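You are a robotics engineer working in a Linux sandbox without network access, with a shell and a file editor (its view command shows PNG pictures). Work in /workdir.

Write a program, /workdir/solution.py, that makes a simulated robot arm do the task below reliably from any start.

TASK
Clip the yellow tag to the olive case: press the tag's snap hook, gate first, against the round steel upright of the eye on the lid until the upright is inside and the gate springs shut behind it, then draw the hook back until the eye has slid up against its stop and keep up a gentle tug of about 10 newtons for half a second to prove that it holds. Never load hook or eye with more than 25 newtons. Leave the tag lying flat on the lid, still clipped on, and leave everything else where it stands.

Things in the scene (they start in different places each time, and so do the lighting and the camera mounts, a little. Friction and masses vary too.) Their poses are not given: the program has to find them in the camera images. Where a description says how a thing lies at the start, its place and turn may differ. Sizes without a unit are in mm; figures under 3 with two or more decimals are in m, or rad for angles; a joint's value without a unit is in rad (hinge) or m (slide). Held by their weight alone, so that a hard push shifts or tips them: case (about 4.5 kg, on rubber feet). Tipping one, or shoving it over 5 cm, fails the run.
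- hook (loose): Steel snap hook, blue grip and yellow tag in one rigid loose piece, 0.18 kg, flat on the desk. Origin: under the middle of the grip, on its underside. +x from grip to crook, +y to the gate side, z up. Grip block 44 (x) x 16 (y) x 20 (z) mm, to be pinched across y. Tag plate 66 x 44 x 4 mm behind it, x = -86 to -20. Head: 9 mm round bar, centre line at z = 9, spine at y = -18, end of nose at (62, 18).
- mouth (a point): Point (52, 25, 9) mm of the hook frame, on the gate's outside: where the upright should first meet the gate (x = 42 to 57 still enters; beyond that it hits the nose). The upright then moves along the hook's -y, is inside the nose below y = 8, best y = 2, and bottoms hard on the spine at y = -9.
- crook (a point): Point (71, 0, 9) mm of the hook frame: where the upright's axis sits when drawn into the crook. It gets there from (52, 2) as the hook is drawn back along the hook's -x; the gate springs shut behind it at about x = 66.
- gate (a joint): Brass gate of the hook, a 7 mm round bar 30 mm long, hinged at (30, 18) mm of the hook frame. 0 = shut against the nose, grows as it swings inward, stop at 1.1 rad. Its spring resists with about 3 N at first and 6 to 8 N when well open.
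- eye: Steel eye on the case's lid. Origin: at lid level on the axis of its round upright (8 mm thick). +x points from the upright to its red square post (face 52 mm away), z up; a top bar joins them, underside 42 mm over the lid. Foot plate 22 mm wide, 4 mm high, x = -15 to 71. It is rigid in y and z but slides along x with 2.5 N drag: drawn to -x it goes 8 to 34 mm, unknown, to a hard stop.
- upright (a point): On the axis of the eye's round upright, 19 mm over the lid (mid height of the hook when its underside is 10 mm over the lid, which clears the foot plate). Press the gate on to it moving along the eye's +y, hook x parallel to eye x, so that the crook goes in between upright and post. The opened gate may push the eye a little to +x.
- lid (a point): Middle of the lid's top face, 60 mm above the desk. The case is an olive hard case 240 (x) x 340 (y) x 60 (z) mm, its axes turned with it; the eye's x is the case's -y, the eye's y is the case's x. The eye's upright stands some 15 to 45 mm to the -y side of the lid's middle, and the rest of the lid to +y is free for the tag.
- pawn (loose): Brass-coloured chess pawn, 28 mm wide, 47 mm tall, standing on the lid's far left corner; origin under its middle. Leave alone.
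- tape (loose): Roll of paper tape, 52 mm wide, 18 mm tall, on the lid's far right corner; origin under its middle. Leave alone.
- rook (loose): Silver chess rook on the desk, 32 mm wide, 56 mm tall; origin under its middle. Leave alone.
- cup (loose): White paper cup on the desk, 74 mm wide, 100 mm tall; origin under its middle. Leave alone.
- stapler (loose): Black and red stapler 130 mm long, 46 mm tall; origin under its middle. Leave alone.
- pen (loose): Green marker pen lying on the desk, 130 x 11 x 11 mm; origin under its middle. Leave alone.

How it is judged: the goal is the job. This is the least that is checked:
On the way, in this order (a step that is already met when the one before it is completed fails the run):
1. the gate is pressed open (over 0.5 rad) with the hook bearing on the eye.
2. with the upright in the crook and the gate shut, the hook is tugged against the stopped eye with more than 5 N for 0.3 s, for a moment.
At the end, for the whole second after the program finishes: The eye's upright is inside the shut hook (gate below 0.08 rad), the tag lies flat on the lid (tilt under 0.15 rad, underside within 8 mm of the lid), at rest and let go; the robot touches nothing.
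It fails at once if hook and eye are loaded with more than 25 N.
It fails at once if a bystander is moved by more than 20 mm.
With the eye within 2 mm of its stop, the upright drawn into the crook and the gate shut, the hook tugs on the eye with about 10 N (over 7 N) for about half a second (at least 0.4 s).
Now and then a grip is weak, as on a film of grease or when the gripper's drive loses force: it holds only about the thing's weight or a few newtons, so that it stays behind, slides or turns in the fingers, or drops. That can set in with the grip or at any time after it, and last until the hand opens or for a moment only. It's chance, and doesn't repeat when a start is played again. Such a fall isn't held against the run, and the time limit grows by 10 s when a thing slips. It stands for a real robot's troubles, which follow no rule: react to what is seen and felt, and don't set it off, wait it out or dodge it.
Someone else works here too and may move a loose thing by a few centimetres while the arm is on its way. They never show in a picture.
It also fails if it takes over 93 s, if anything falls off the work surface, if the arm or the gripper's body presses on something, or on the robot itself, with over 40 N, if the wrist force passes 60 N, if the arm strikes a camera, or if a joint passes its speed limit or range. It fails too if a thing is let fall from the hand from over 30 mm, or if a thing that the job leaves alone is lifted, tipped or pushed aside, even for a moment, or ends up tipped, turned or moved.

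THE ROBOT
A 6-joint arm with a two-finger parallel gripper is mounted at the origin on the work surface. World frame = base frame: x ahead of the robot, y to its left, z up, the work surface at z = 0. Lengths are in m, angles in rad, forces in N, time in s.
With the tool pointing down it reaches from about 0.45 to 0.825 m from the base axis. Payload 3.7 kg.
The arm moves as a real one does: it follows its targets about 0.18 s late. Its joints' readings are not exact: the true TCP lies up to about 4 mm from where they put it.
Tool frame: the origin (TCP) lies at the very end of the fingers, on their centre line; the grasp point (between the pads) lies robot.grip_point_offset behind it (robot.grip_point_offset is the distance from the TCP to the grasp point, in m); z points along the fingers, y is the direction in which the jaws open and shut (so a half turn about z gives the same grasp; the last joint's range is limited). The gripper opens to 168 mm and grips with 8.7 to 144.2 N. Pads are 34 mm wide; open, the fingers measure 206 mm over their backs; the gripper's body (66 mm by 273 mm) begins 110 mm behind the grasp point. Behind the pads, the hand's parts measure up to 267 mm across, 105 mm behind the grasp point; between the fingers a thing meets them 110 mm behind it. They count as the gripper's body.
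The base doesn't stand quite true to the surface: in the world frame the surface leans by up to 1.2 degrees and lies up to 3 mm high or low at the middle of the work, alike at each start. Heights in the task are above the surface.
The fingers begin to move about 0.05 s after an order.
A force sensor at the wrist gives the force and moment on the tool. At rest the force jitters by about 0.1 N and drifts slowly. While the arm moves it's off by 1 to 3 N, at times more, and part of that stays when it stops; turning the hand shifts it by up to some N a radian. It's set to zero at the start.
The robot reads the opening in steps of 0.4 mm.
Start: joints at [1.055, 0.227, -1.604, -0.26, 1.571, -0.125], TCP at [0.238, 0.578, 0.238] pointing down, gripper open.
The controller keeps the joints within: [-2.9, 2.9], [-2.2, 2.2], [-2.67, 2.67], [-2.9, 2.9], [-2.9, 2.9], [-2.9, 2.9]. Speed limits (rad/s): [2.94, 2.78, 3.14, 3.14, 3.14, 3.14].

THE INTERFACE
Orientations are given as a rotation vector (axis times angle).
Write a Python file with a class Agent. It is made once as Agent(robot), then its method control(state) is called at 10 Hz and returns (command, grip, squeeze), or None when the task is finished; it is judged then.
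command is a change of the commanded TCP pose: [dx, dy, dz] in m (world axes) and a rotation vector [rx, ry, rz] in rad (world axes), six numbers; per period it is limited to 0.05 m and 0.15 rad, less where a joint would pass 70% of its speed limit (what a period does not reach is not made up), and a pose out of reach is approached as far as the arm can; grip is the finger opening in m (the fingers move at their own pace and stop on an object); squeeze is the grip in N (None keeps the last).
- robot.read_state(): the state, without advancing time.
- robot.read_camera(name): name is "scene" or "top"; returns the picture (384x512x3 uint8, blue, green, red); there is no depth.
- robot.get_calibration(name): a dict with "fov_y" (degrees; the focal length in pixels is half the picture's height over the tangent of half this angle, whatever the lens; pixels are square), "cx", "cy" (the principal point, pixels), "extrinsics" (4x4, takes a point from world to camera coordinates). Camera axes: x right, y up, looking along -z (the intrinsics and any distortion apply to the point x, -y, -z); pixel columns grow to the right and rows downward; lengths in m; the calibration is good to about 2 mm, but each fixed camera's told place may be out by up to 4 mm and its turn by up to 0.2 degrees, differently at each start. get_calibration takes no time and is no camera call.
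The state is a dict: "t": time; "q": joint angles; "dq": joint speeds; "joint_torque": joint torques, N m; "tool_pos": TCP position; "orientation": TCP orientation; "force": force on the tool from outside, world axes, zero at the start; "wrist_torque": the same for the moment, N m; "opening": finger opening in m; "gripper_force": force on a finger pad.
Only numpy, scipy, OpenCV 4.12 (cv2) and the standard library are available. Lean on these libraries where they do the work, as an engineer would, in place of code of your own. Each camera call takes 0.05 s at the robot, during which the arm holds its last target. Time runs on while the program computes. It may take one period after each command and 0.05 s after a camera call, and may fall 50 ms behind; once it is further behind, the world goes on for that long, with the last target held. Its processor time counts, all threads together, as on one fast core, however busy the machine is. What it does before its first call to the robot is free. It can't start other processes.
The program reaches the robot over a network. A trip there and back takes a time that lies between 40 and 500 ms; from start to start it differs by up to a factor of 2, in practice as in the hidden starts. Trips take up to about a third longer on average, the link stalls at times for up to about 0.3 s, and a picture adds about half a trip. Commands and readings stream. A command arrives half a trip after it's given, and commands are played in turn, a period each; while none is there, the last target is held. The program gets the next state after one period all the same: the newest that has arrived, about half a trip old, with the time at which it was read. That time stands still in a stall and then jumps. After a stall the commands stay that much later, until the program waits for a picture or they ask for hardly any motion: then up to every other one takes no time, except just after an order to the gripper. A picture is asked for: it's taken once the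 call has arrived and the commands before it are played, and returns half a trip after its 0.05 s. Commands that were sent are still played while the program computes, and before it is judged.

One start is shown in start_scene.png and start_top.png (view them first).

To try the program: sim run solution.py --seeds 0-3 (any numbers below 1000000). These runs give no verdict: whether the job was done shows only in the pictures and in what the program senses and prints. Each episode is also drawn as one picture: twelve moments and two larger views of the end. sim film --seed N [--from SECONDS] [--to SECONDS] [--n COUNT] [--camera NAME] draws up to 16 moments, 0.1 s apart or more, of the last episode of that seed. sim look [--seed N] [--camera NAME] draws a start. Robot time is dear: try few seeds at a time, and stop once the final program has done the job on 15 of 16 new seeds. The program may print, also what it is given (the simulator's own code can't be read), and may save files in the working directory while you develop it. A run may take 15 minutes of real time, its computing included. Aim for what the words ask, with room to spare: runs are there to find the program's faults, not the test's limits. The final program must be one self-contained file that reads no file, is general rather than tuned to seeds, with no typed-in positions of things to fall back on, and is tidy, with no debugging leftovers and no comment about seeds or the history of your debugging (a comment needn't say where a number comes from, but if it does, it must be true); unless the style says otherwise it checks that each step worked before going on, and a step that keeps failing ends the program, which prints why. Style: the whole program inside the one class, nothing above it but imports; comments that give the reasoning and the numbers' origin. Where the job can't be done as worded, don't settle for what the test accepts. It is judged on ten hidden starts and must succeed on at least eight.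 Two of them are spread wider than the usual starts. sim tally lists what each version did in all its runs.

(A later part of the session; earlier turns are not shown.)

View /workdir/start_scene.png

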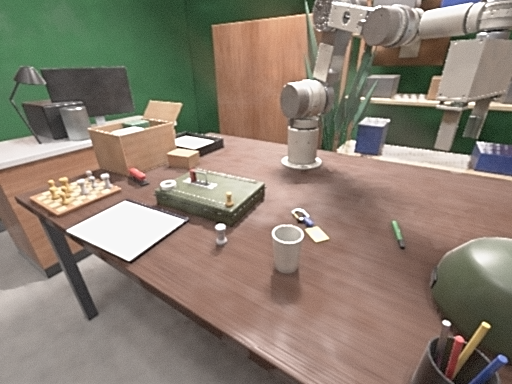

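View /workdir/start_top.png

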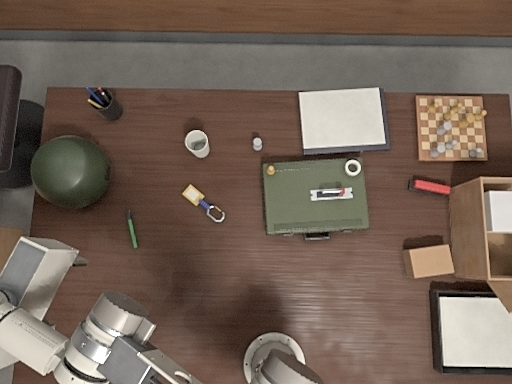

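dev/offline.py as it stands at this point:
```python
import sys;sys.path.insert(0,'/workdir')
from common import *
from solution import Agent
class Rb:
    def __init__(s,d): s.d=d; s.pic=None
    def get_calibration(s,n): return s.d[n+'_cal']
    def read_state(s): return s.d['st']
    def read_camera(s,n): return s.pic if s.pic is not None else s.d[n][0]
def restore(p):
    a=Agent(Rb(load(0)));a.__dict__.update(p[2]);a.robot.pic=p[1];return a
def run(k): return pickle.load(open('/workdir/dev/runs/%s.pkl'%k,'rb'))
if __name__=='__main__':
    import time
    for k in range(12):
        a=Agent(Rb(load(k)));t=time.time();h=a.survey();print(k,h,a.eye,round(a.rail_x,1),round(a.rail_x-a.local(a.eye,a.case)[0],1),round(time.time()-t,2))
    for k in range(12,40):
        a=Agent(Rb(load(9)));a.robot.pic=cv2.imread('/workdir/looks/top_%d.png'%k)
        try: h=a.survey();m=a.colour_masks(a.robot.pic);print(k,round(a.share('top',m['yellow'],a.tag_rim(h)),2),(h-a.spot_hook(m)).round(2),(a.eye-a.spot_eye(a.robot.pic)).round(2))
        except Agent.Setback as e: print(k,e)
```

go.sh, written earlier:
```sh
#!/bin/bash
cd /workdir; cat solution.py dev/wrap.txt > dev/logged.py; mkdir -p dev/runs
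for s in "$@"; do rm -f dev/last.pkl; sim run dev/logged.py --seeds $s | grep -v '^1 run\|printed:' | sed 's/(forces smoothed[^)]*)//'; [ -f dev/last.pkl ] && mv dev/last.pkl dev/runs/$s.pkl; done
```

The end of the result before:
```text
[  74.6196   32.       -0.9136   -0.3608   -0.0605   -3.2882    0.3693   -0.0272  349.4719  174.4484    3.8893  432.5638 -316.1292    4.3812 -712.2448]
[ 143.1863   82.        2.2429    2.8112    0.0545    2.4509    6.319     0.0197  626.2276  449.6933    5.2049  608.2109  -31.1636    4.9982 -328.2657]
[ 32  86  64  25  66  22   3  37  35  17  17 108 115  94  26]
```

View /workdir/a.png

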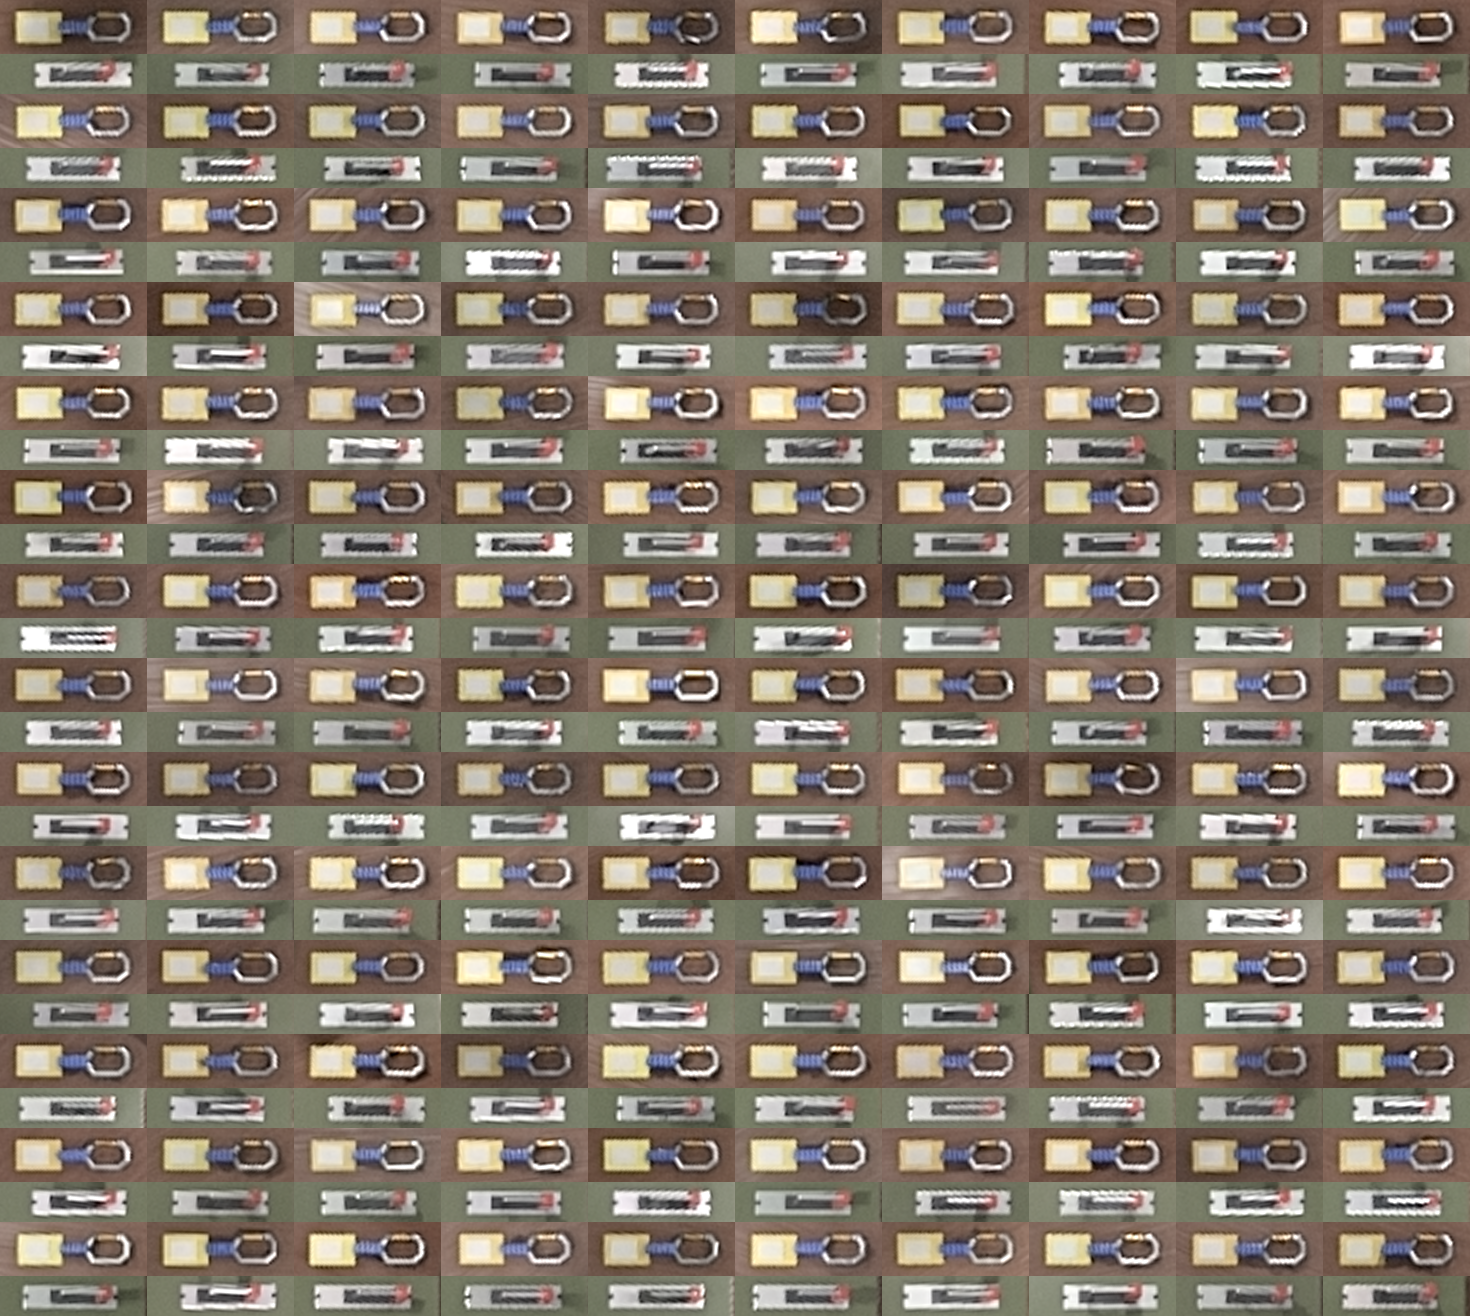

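```bash
cd /workdir; dev/go.sh 3; cat > dev/tr.py <<'E'
from offline import *
d=run(sys.argv[1]);t0,t1,n=map(float,sys.argv[2:5]);a=restore(d['pics'][1]);A=a.axes(a.eye)
for i,(ph,st,c,tare) in enumerate(d['log']):
    if t0<=st['t']<=t1 and i%n==0: print(ph,'%.2f'%st['t'],a.local(a.eye,st['tool_pos']*1e3).round(1),(A@(c[:3]-st['tool_pos']*1e3)).round(1),(A@(st['force']-tare)).round(1),(A@st['wrist_torque'])[2].round(3),round(st['opening']*1e3,1),round(st['gripper_force']))
E
```

```text
seed 3: ran (61.78 s, 0.33 s of it while the program computed)
  peaks : {'wrist_N': 42.79, 'joint_speed': 0.34}; upsets: ['hook was moved 25 mm at 1.7 s']
    0.0 survey hook [525.16 248.28   0.     4.88] eye [ 515.78 -133.47   60.      4.76] u [375.14 -71.33] rail 31.6
    Setback at 4.1 s: the hook was moved.
    7.3 survey hook [512.46 269.68   0.     4.88] eye [ 515.76 -133.5    60.      4.76] u [398.39 -62.07] rail 31.6
    21.6 hold [10.82  5.46  6.35  1.19 -0.52 -0.02]
    24.0 hold [ 8.94  4.4   4.5  -0.1   0.48 -0.03]
    28.9 hold [ 5.93  2.31  3.61 -0.11 -1.23 -0.01]
    60.0 survey hook [512.28 -51.34  60.     4.76] eye [ 515.96 -122.66   60.      4.75] u [71.42 -0.01] rail 43.1
    Done: the tag is clipped on, tugged and lying on the lid.
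    pick@0:2.6N withdraw@4:2.9N pick@7:43.6N carry@19:3.4N press@28:10.2N tug@37:9.0N lay_down@51:9.2N withdraw@56:12.9N @60:2.1N bias [-3.09 -0.16] desk -0.9 lid 63.3
    tug [6.1 6.9 8.  8.2 8.2 8.2 8.3 8.3 8.1 8.3 8.2 8.1 8.2 8.1 8.1 8.1 8.2 8.  8.2 8.1 8.1 8.2 8.2 8.2 8.1 8.  8.1 8.2 8.5 8.6 8.7 8.5 8.8 8.9 9.1 9.2 9.1
     9.1]
seed 3 drawn, picture: /workdir/pics/film_14_3.png
```

View /workdir/pics/film_14_3.png

```bash
cd /workdir/dev; python3 tr.py 3 16.5 19.3 1; python3 tr.py 3 26.5 29 2;  python3 tr.py 3 29 47 4; python3 tr.py 3 47 58 2
```

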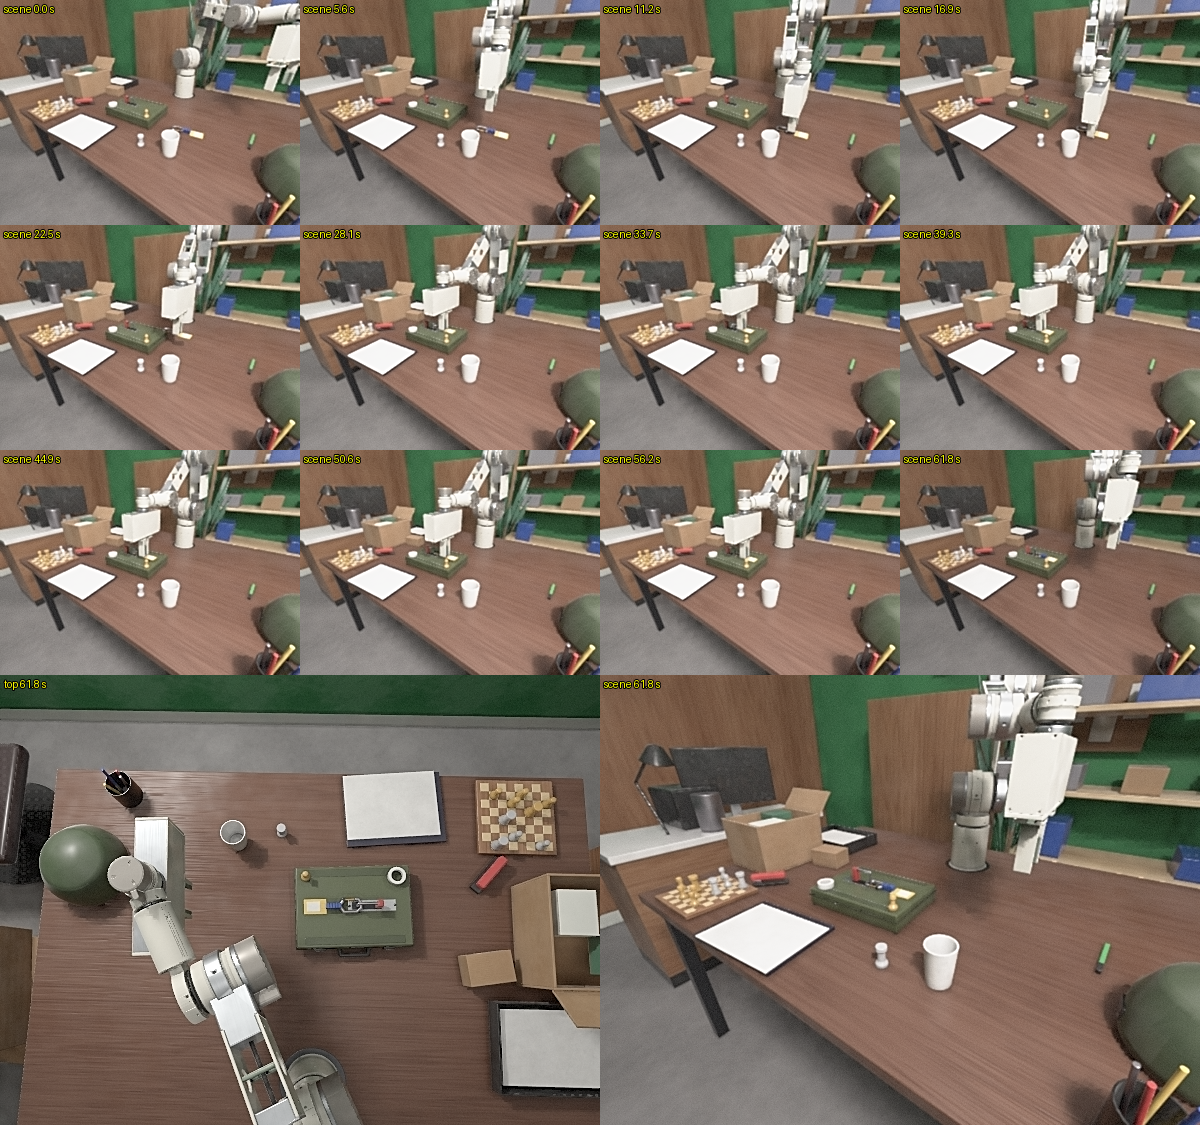

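```text
pick/creep 16.54 [-408.1   17.   -56.5] [ 0.4 -0.2 -2.3] [ 0.2 -0.3  0.4] -0.009 56.1 0
pick/creep 16.64 [-408.1   17.1  -56.9] [ 0.4 -0.2 -2.3] [-0.2 -0.6  0.5] 0.013 56.1 0
pick/creep 16.74 [-408.1   17.1  -57.3] [ 0.4 -0.2 -2.3] [ 0.3 -0.3  0.1] -0.002 56.1 0
pick/creep 16.84 [-408.1   17.1  -57.7] [ 0.4 -0.3 -2.3] [-0.2 -0.1 -0.1] 0.001 56.1 0
pick/creep 16.93 [-408.1   17.1  -58. ] [ 0.4 -0.3 -2.4] [-0.4 -0.4  0.3] 0.009 56.1 0
pick/creep 17.03 [-408.1   17.1  -58.4] [ 0.4 -0.3 -2.4] [-0.3 -0.2  0.5] -0.003 56.1 0
pick/creep 17.13 [-408.2   17.1  -58.8] [ 0.4 -0.3 -2.4] [-0.3  0.   0.3] -0.01 56.1 0
pick/creep 17.25 [-408.1   17.   -59.4] [ 0.4 -0.2 -2.2] [-0.2  0.1  0.2] 0.005 56.1 0
pick/creep 17.34 [-408.1   17.   -59.7] [ 0.4 -0.2 -2.3] [-0.3  0.   0.4] 0.006 56.1 0
pick/creep 17.44 [-408.1   17.1  -60.1] [ 0.4 -0.2 -2.3] [-0.4 -0.3  0.5] 0.012 56.1 0
pick/creep 17.55 [-408.1   17.1  -60.5] [ 0.4 -0.2 -2.3] [-0.1 -0.1  0.2] 0.005 56.1 0
pick/creep 17.64 [-408.1   17.1  -60.9] [ 0.4 -0.2  0. ] [-0.1 -0.4  2.2] 0.005 56.1 1
pick/rise_to 17.74 [-408.2   17.2  -61. ] [ 0.4 -0.4  1.6] [  4.1 -13.1  21.4] 0.08 56.1 10
pick/rise_to 17.85 [-408.2   17.3  -61.1] [ 0.4 -0.4  4.7] [  6.8 -20.7  34.2] 0.158 56.1 17
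pick/rise_to 17.93 [-408.2   17.3  -61.1] [ 0.4 -0.5  6.2] [  7.3 -21.7  37. ] 0.161 56.1 18
pick/rise_to 18.04 [-408.1   17.2  -60.9] [ 0.4 -0.3  6. ] [ 0.  -1.7  3.7] -0.034 56.1 2
pick/rise_to 18.14 [-407.9   16.6  -60.3] [0.2 0.2 5.4] [ 0.8  0.4 -0.3] -0.008 56.1 0
pick/rise_to 18.25 [-407.9   16.6  -57.8] [0.2 0.3 2.9] [0.  0.6 0. ] -0.004 56.1 0
pick/rise_to 18.35 [-408.1   17.   -55.3] [ 0.3 -0.2  0.4] [-0.3  0.6  0.8] -0.001 56.1 0
pick/wait_for_fingers 18.44 [-408.1   17.1  -54.5] [ 0.3 -0.2 -0.4] [0.1 0.1 0.2] -0.006 56.1 0
pick/wait_for_fingers 18.55 [-408.    16.8  -54.7] [ 0.2  0.1 -0.2] [ 0.3  0.5 -0.4] -0.008 56.1 0
pick/wait_for_fingers 18.65 [-408.    16.7  -54.7] [ 0.2  0.1 -0.2] [ 0.3  0.3 -0.3] -0.005 56.1 0
pick/wait_for_fingers 18.74 [-408.    16.8  -54.6] [ 0.3  0.  -0.3] [ 0.1  0.3 -0.2] -0.002 49.7 0
pick/wait_for_fingers 18.83 [-408.1   16.9  -54.6] [ 0.3 -0.1 -0.3] [ 0.1  0.6 -0.2] -0.002 36.7 0
pick/wait_for_fingers 18.94 [-408.1   16.9  -54.5] [ 0.3 -0.1 -0.4] [-0.3  0.5 -0. ] -0.016 19.8 0
pick/wait_for_fingers 19.05 [-408.1   17.   -54.5] [ 0.3 -0.1 -0.4] [ 0.2  0.  -0.9] 0.007 16.1 24
pick/wait_for_fingers 19.15 [-408.1   17.   -54.5] [ 0.3 -0.1 -0.4] [ 0.3  0.1 -0.9] -0.009 16.1 24
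carry/rise_to 19.25 [-408.1   16.9  -54.5] [ 0.3 -0.1  2.4] [ 0.3  0.2 -0.7] -0.014 16.1 24
carry/creep 26.57 [-55.3 -39.8  13.4] [ 0.3 -0.2 -1.7] [ 0. -0. -0.] -0.007 16.1 24
carry/creep 26.77 [-55.3 -39.8  12.8] [ 0.4 -0.2 -1.7] [ 0.3  0.2 -0.3] 0.007 16.1 24
carry/creep 26.97 [-55.3 -39.8  12.2] [ 0.3 -0.2 -1.7] [ 0.2  0.1 -0.1] -0.002 16.1 24
carry/creep 27.18 [-55.3 -39.8  11.6] [ 0.4 -0.2 -1.7] [ 0.6  0.2 -0.2] 0.001 16.1 24
carry/creep 27.38 [-55.3 -39.8  11. ] [ 0.4 -0.2 -1.7] [ 0.5 -0.1  0. ] 0.003 16.1 24
carry/creep 27.57 [-55.3 -39.8  10.4] [ 0.4 -0.2 -1.7] [ 0.4 -0.2 -0.7] -0.002 16.1 24
carry/creep 27.76 [-55.3 -39.8   9.9] [ 0.4 -0.2 -1.8] [ 0.8 -0.1 -0.3] 0.004 16.1 24
carry/creep 27.97 [-55.3 -39.7   9.3] [ 0.3 -0.3  0. ] [ 0.6 -0.5  3.2] -0.003 16.1 24
press/move 28.18 [-55.1 -39.1   9.3] [ 0.1 -0.9  6.8] [-0.7 -2.2 10. ] 0.01 16.1 24
press/move 28.37 [-55.5 -40.1   9.3] [0.5 0.1 9. ] [0.5 0.7 2.8] 0.002 16.1 24
press/move 28.56 [-55.6 -40.6  14.7] [0.7 0.5 3.6] [ 0.1  0.3 -0.5] 0.004 16.1 24
press/move 28.77 [-55.2 -39.6  19. ] [ 0.3 -0.4 -0.7] [0.  0.2 0.1] -0.001 16.1 24
press/zero_force 29.22 [-55.3 -39.8  18.8] [ 0.4 -0.2 -0.5] [ 0.1  0.2 -0.2] 0.002 16.1 24
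press/creep 29.63 [-55.3 -39.8  18.8] [ 0.4  1.3 -0.5] [-0.1  0.1 -0.1] -0.008 16.1 24
press/creep 30.01 [-55.2 -38.4  19. ] [ 0.2  1.8 -0.7] [ 0.1 -0.   0.3] 0.0 16.1 24
press/creep 30.43 [-55.3 -36.3  18.9] [ 0.4  1.8 -0.5] [0.6 0.1 0. ] 0.0 16.1 24
press/creep 30.83 [-55.3 -34.3  18.9] [ 0.4  1.7 -0.5] [-0.  -0.4  0.6] 0.009 16.1 24
press/creep 31.23 [-55.3 -32.3  18.9] [ 0.4  1.8 -0.5] [ 0.2 -0.1  0.2] 0.002 16.1 24
press/creep 31.63 [-55.3 -30.3  18.9] [ 0.4  1.7 -0.5] [-0.  -0.1  0. ] -0.002 16.1 24
press/creep 32.02 [-55.3 -28.6  18.6] [ 0.3 -0.  -0.3] [-0.4 -3.   0.6] -0.143 16.1 24
press/creep 32.43 [-55.3 -27.7  18.5] [ 0.3  1.1 -0.2] [-1.  -5.6 -0.1] -0.242 16.1 24
press/creep 32.82 [-55.4 -27.   18.4] [ 0.4  2.4 -0.1] [-1.5 -5.8  0.6] -0.255 16.1 24
press/creep 33.23 [-55.5 -25.1  18.3] [ 0.5  2.5 -0. ] [-2.6 -6.5  0.9] -0.296 16.1 24
press/creep 33.63 [-55.4 -23.1  18.2] [0.5 2.5 0.1] [-1.9 -7.8  0.8] -0.342 16.1 24
press/creep 34.01 [-55.5 -21.5  18. ] [0.5 2.9 0.3] [-2.  -8.4  0.4] -0.385 16.1 24
press/creep 34.43 [-55.6 -19.4  18. ] [0.6 2.8 0.3] [-2.6 -8.1  0.4] -0.359 16.1 24
press/creep 34.83 [-55.5 -17.3  18.1] [0.6 2.7 0.2] [-2.8 -6.5  0.2] -0.329 16.1 24
press/creep 35.23 [-55.5 -15.2  18.2] [0.5 2.5 0.1] [-2.3 -6.1  0.2] -0.311 16.1 24
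press/creep 35.63 [-55.5 -13.   18.3] [0.5 2.4 0. ] [-2.1 -5.4  0.3] -0.292 16.1 24
press/creep 36.02 [-55.5 -11.   18.4] [ 0.5  2.4 -0. ] [-2.6 -5.1  0.1] -0.289 16.1 24
press/creep 36.42 [-55.5  -8.9  18.4] [ 0.5  2.3 -0.1] [-2.5 -5.2  0.4] -0.268 16.1 24
press/creep 36.83 [-55.7  -6.3  18.9] [ 0.7  1.7 -0.5] [ 0.6 -0.6 -0.2] 0.013 16.1 24
tug/creep 37.23 [-55.3  -4.4  18.9] [-0.7 -0.2 -0.6] [-0.1  0.   0.1] 0.011 16.1 24
tug/creep 37.62 [-56.2  -4.2  18.9] [-1.2 -0.4 -0.5] [0.2 0.3 0. ] -0.004 16.1 24
tug/creep 38.02 [-57.6  -4.1  18.9] [-1.3 -0.5 -0.6] [ 0.3 -0.4  0.4] 0.006 16.1 24
tug/creep 38.42 [-59.1  -4.4  18.8] [-1.2 -0.2 -0.5] [ 0.2 -0.   0.1] 0.003 16.1 24
tug/creep 38.83 [-60.5  -4.4  18.8] [-1.1 -0.2 -0.5] [ 0.4 -0.2  0.1] -0.001 16.1 24
tug/creep 39.23 [-61.9  -4.4  18.8] [-1.2 -0.2 -0.5] [0.1 0.1 0.4] -0.006 16.1 24
tug/creep 39.62 [-63.2  -4.4  18.8] [-1.2 -0.2 -0.5] [ 0.  -0.1  0.7] -0.005 16.1 24
tug/creep 40.03 [-64.2  -4.4  18.9] [-1.6 -0.2 -0.6] [ 3.  -0.2  0.6] 0.017 16.1 24
tug/creep 40.42 [-65.9  -4.4  18.9] [-1.4 -0.2 -0.6] [ 2.9 -0.3 -0. ] -0.003 16.1 24
tug/creep 40.83 [-67.4  -4.4  18.9] [-1.2 -0.2 -0.5] [ 2.7 -0.6  0.6] -0.016 16.1 24
tug/creep 41.23 [-68.8  -4.4  18.9] [-1.2 -0.3 -0.5] [ 2.9 -0.2  0.5] -0.03 16.1 24
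tug/creep 41.62 [-70.2  -4.4  18.8] [-1.2 -0.2 -0.5] [ 2.4 -0.1  0.4] -0.013 16.1 24
tug/creep 42.02 [-71.7  -4.4  18.8] [-1.2 -0.2 -0.5] [ 3.  -0.3  0.5] -0.021 16.1 24
tug/creep 42.42 [-73.   -4.4  18.8] [-1.2 -0.2 -0.5] [ 2.6 -0.1  0.2] -0.025 16.1 24
tug/creep 42.83 [-74.5  -4.4  18.8] [-1.1 -0.2 -0.5] [ 2.7 -0.3  0. ] -0.025 16.1 24
tug/creep 43.23 [-75.9  -4.4  18.8] [-1.2 -0.2 -0.5] [ 2.8 -0.1  0.5] -0.017 16.1 24
tug/creep 43.62 [-77.3  -4.4  18.8] [-1.2 -0.3 -0.5] [ 2.9 -0.2  0.2] -0.01 16.1 24
tug/creep 44.03 [-78.7  -4.4  18.8] [-1.1 -0.2 -0.5] [ 2.7 -0.5  0.1] -0.013 16.1 24
tug/creep 44.41 [-80.   -4.4  18.8] [-1.2 -0.2 -0.5] [ 2.6 -0.4  0. ] -0.015 16.1 24
tug/creep 44.83 [-81.5  -4.3  18.9] [-1.1 -0.3 -0.5] [ 2.7 -0.1 -0.1] -0.013 16.1 24
tug/creep 45.23 [-82.9  -4.4  18.8] [-1.1 -0.3 -0.5] [ 3.1 -0.2 -0.2] -0.014 16.1 24
tug/creep 45.63 [-84.3  -4.3  18.9] [-1.1 -0.3 -0.5] [ 2.6 -0.4 -0.3] -0.013 16.1 24
tug/creep 46.02 [-85.7  -4.4  18.8] [-1.2 -0.3 -0.5] [ 2.7 -0.2 -0.2] -0.006 16.1 24
tug/creep 46.42 [-87.1  -4.4  18.8] [-1.2 -0.2 -0.5] [ 2.9 -0.2 -0.4] -0.021 16.1 24
tug/creep 46.83 [-88.5  -4.4  18.8] [-1.1 -0.2 -0.5] [ 2.9 -0.  -0.2] -0.011 16.1 24
tug/creep 47.02 [-89.2  -4.4  18.9] [-1.2 -0.3 -0.5] [ 3.   0.  -0.1] -0.002 16.1 24
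tug/creep 47.22 [-89.8  -4.3  18.9] [-1.2 -0.3 -0.5] [ 2.8 -0.  -0.3] -0.005 16.1 24
tug/creep 47.42 [-90.5  -4.4  18.8] [-1.2 -0.2 -0.5] [ 2.9 -0.2 -0.2] -0.011 16.1 24
tug/creep 47.63 [-91.3  -4.3  18.9] [-1.1 -0.3 -0.5] [ 3.4 -0.4 -0.5] 0.001 16.1 24
tug/creep 47.81 [-91.7  -4.3  18.9] [-0.  -0.3 -0.6] [ 6.1 -0.2 -1. ] -0.014 16.1 24
tug/step 48.02 [-91.8  -4.4  19. ] [ 0.  -0.2 -0.7] [ 8.   0.3 -1.4] 0.026 16.1 24
tug/step 48.22 [-91.8  -4.4  19. ] [-0.  -0.2 -0.7] [ 8.2 -0.2 -0.8] 0.001 16.1 24
tug/step 48.42 [-91.8  -4.4  19. ] [-0.1 -0.2 -0.7] [ 8.3 -0.1 -0.9] -0.01 16.1 24
tug/step 48.62 [-91.8  -4.4  19. ] [-0.2 -0.2 -0.7] [ 8.1  0.  -0.8] -0.007 16.1 24
tug/step 48.81 [-91.8  -4.4  19. ] [-0.3 -0.2 -0.7] [ 8.2 -0.1 -0.9] -0.011 16.1 24
tug/step 49.02 [-91.8  -4.4  19. ] [-0.3 -0.2 -0.7] [ 8.2 -0.  -0.8] -0.015 16.1 24
tug/step 49.23 [-91.8  -4.4  19. ] [-0.4 -0.2 -0.7] [ 8.1  0.  -0.8] 0.005 16.1 24
tug/step 49.42 [-91.8  -4.4  19. ] [-0.5 -0.2 -0.7] [ 8.2 -0.  -0.7] 0.0 16.1 24
tug/step 49.62 [-91.8  -4.4  19. ] [-0.6 -0.2 -0.7] [ 8.2 -0.  -0.9] -0.013 16.1 24
tug/step 49.83 [-91.8  -4.4  19. ] [-0.6 -0.2 -0.7] [ 8.1 -0.1 -0.9] -0.013 16.1 24
tug/step 50.03 [-91.8  -4.4  19. ] [-0.7 -0.2 -0.7] [ 8.2  0.  -0.9] -0.015 16.1 24
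tug/step 50.23 [-91.8  -4.4  19. ] [-0.8 -0.2 -0.7] [ 8.1  0.1 -0.9] -0.008 16.1 24
tug/step 50.43 [-91.8  -4.4  19. ] [-0.9 -0.2 -0.7] [ 8.1 -0.  -0.8] -0.012 16.1 24
tug/step 50.63 [-91.8  -4.4  19. ] [-0.9 -0.2 -0.7] [ 8.5  0.2 -0.9] 0.012 16.1 24
tug/step 50.83 [-91.8  -4.4  19. ] [-0.9 -0.2 -0.7] [ 8.7  0.2 -1. ] -0.001 16.1 24
tug/step 51.02 [-91.9  -4.4  19. ] [-1.  -0.2 -0.7] [ 8.8  0.3 -1. ] 0.017 16.1 24
lay_down/move 51.23 [-91.9  -4.4  19. ] [ 0.7 -0.2 -0.7] [ 9.1  0.3 -1.1] 0.012 16.1 24
lay_down/move 51.42 [-91.9  -4.4  19. ] [ 2.5 -0.2 -0.7] [ 9.1  0.1 -1.2] 0.005 16.1 24
lay_down/move 51.63 [-91.7  -4.4  19. ] [ 2.3 -0.2 -0.7] [ 4.6 -0.4 -0.9] -0.016 16.1 24
lay_down/move 51.83 [-91.1  -4.3  19. ] [ 1.8 -0.3 -0.7] [0.  0.1 0.1] 0.0 16.1 24
lay_down/zero_force 52.02 [-90.6  -4.4  18.9] [ 1.3 -0.2 -0.6] [ 0.2 -0.3 -0. ] 0.008 16.1 24
lay_down/zero_force 52.21 [-90.2  -4.3  18.9] [ 0.8 -0.3 -0.6] [ 0.2 -0.2  0. ] 0.003 16.1 24
lay_down/creep 52.43 [-89.9  -4.3  18.9] [ 0.5 -0.3 -1.1] [-0.  -0.2 -0. ] 0.01 16.1 24
lay_down/creep 52.63 [-89.8  -4.4  18.8] [ 0.4 -0.2 -1.7] [ 0.  -0.1  0.3] -0.002 16.1 24
lay_down/creep 52.83 [-89.8  -4.4  18.3] [ 0.4 -0.2 -1.8] [0.3 0.  0. ] -0.01 16.1 24
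lay_down/creep 53.03 [-89.6  -3.9  18.1] [ 0.3 -0.7 -2.2] [ 0.2 -0.1 -0. ] -0.002 16.1 24
lay_down/creep 53.23 [-89.6  -4.   17.4] [ 0.3 -0.6 -2.1] [0.1 0.  0.2] 0.003 16.1 24
lay_down/creep 53.43 [-89.7  -4.3  16.6] [ 0.3 -0.3 -1.9] [ 0.  -0.   0.3] -0.005 16.1 24
lay_down/creep 53.63 [-89.7  -4.3  16. ] [ 0.4 -0.3 -1.9] [ 0.3 -0.1  0.1] 0.004 16.1 24
lay_down/creep 53.83 [-89.7  -4.3  15.4] [ 0.4 -0.3 -1.9] [ 0.4 -0.2  0.3] 0.004 16.1 24
lay_down/creep 54.02 [-89.7  -4.3  14.8] [ 0.4 -0.3 -1.9] [ 0.4 -0.4  0.1] 0.007 16.1 24
lay_down/creep 54.22 [-89.7  -4.3  14.2] [ 0.4 -0.3 -1.9] [ 0.3 -0.2  0.5] 0.002 16.1 24
lay_down/creep 54.43 [-89.7  -4.3  13.6] [ 0.4 -0.3 -1.8] [0.2 0.1 0.4] 0.01 16.1 24
lay_down/creep 54.63 [-89.7  -4.3  13. ] [ 0.4 -0.3 -1.8] [ 0.1 -0.1  0.7] 0.002 16.1 24
lay_down/creep 54.83 [-89.7  -4.3  12.3] [ 0.4 -0.3 -1.8] [0.2 0.1 0.4] 0.001 16.1 24
lay_down/creep 55.03 [-89.7  -4.3  11.8] [ 0.4 -0.3 -1.8] [ 0.1 -0.3  0.3] 0.003 16.1 24
lay_down/creep 55.23 [-89.7  -4.3  11.2] [ 0.4 -0.3 -1.9] [ 0.3 -0.2  0.3] -0.004 16.1 24
lay_down/creep 55.42 [-89.7  -4.3  10.6] [ 0.4 -0.3 -1.9] [ 0.2 -0.2  0.4] 0.0 16.1 24
lay_down/creep 55.63 [-89.7  -4.3   9.9] [ 0.4 -0.3 -1.8] [ 0.2 -0.4  0.4] 0.001 16.1 24
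lay_down/creep 55.82 [-89.7  -4.3   9.4] [ 0.4 -0.3 -1.9] [ 0.3 -0.3  0.5] 0.009 16.1 24
lay_down/creep 56.02 [-89.7  -4.3   8.8] [ 0.4 -0.3 -1.9] [ 0.3 -0.   0.7] -0.004 16.1 24
lay_down/creep 56.22 [-89.7  -4.1   8.4] [ 0.3 -0.5  0. ] [ 0.  -1.2  4. ] -0.001 16.1 24
withdraw/wait_for_fingers 56.42 [-89.5  -3.6   8.4] [ 0.2 -1.   0.1] [-0.4 -2.5 10.8] -0.003 16.1 24
withdraw/wait_for_fingers 56.63 [-89.7  -4.3   8. ] [ 0.3 -0.3  0.4] [-0.1 -0.1  1.9] -0.009 23.2 0
withdraw/wait_for_fingers 56.83 [-89.8  -4.6   8.5] [ 0.4 -0.  -0.1] [0.3 0.4 2.2] 0.007 52.0 0
withdraw/rise_to 57.01 [-89.8  -4.6   8.6] [ 0.4  0.  11.7] [0.4 0.3 2.3] -0.007 55.7 0
withdraw/rise_to 57.22 [-89.9  -5.    8.7] [ 0.5  0.4 40.5] [ 0.3 -0.   2.1] 0.002 56.1 0
withdraw/rise_to 57.42 [-90.1  -5.6  16.6] [ 0.7  1.  61.5] [ 0.4 -0.8  0.1] -0.001 56.1 0
withdraw/rise_to 57.62 [-89.7  -4.4  43.7] [ 0.3 -0.2 46.3] [ 0.6 -0.6  1.4] -0.002 56.1 0
withdraw/move 57.81 [-89.4  -3.3  71.4] [-11.5  -1.   20.7] [0.9 0.1 2.9] 0.009 56.1 0
```

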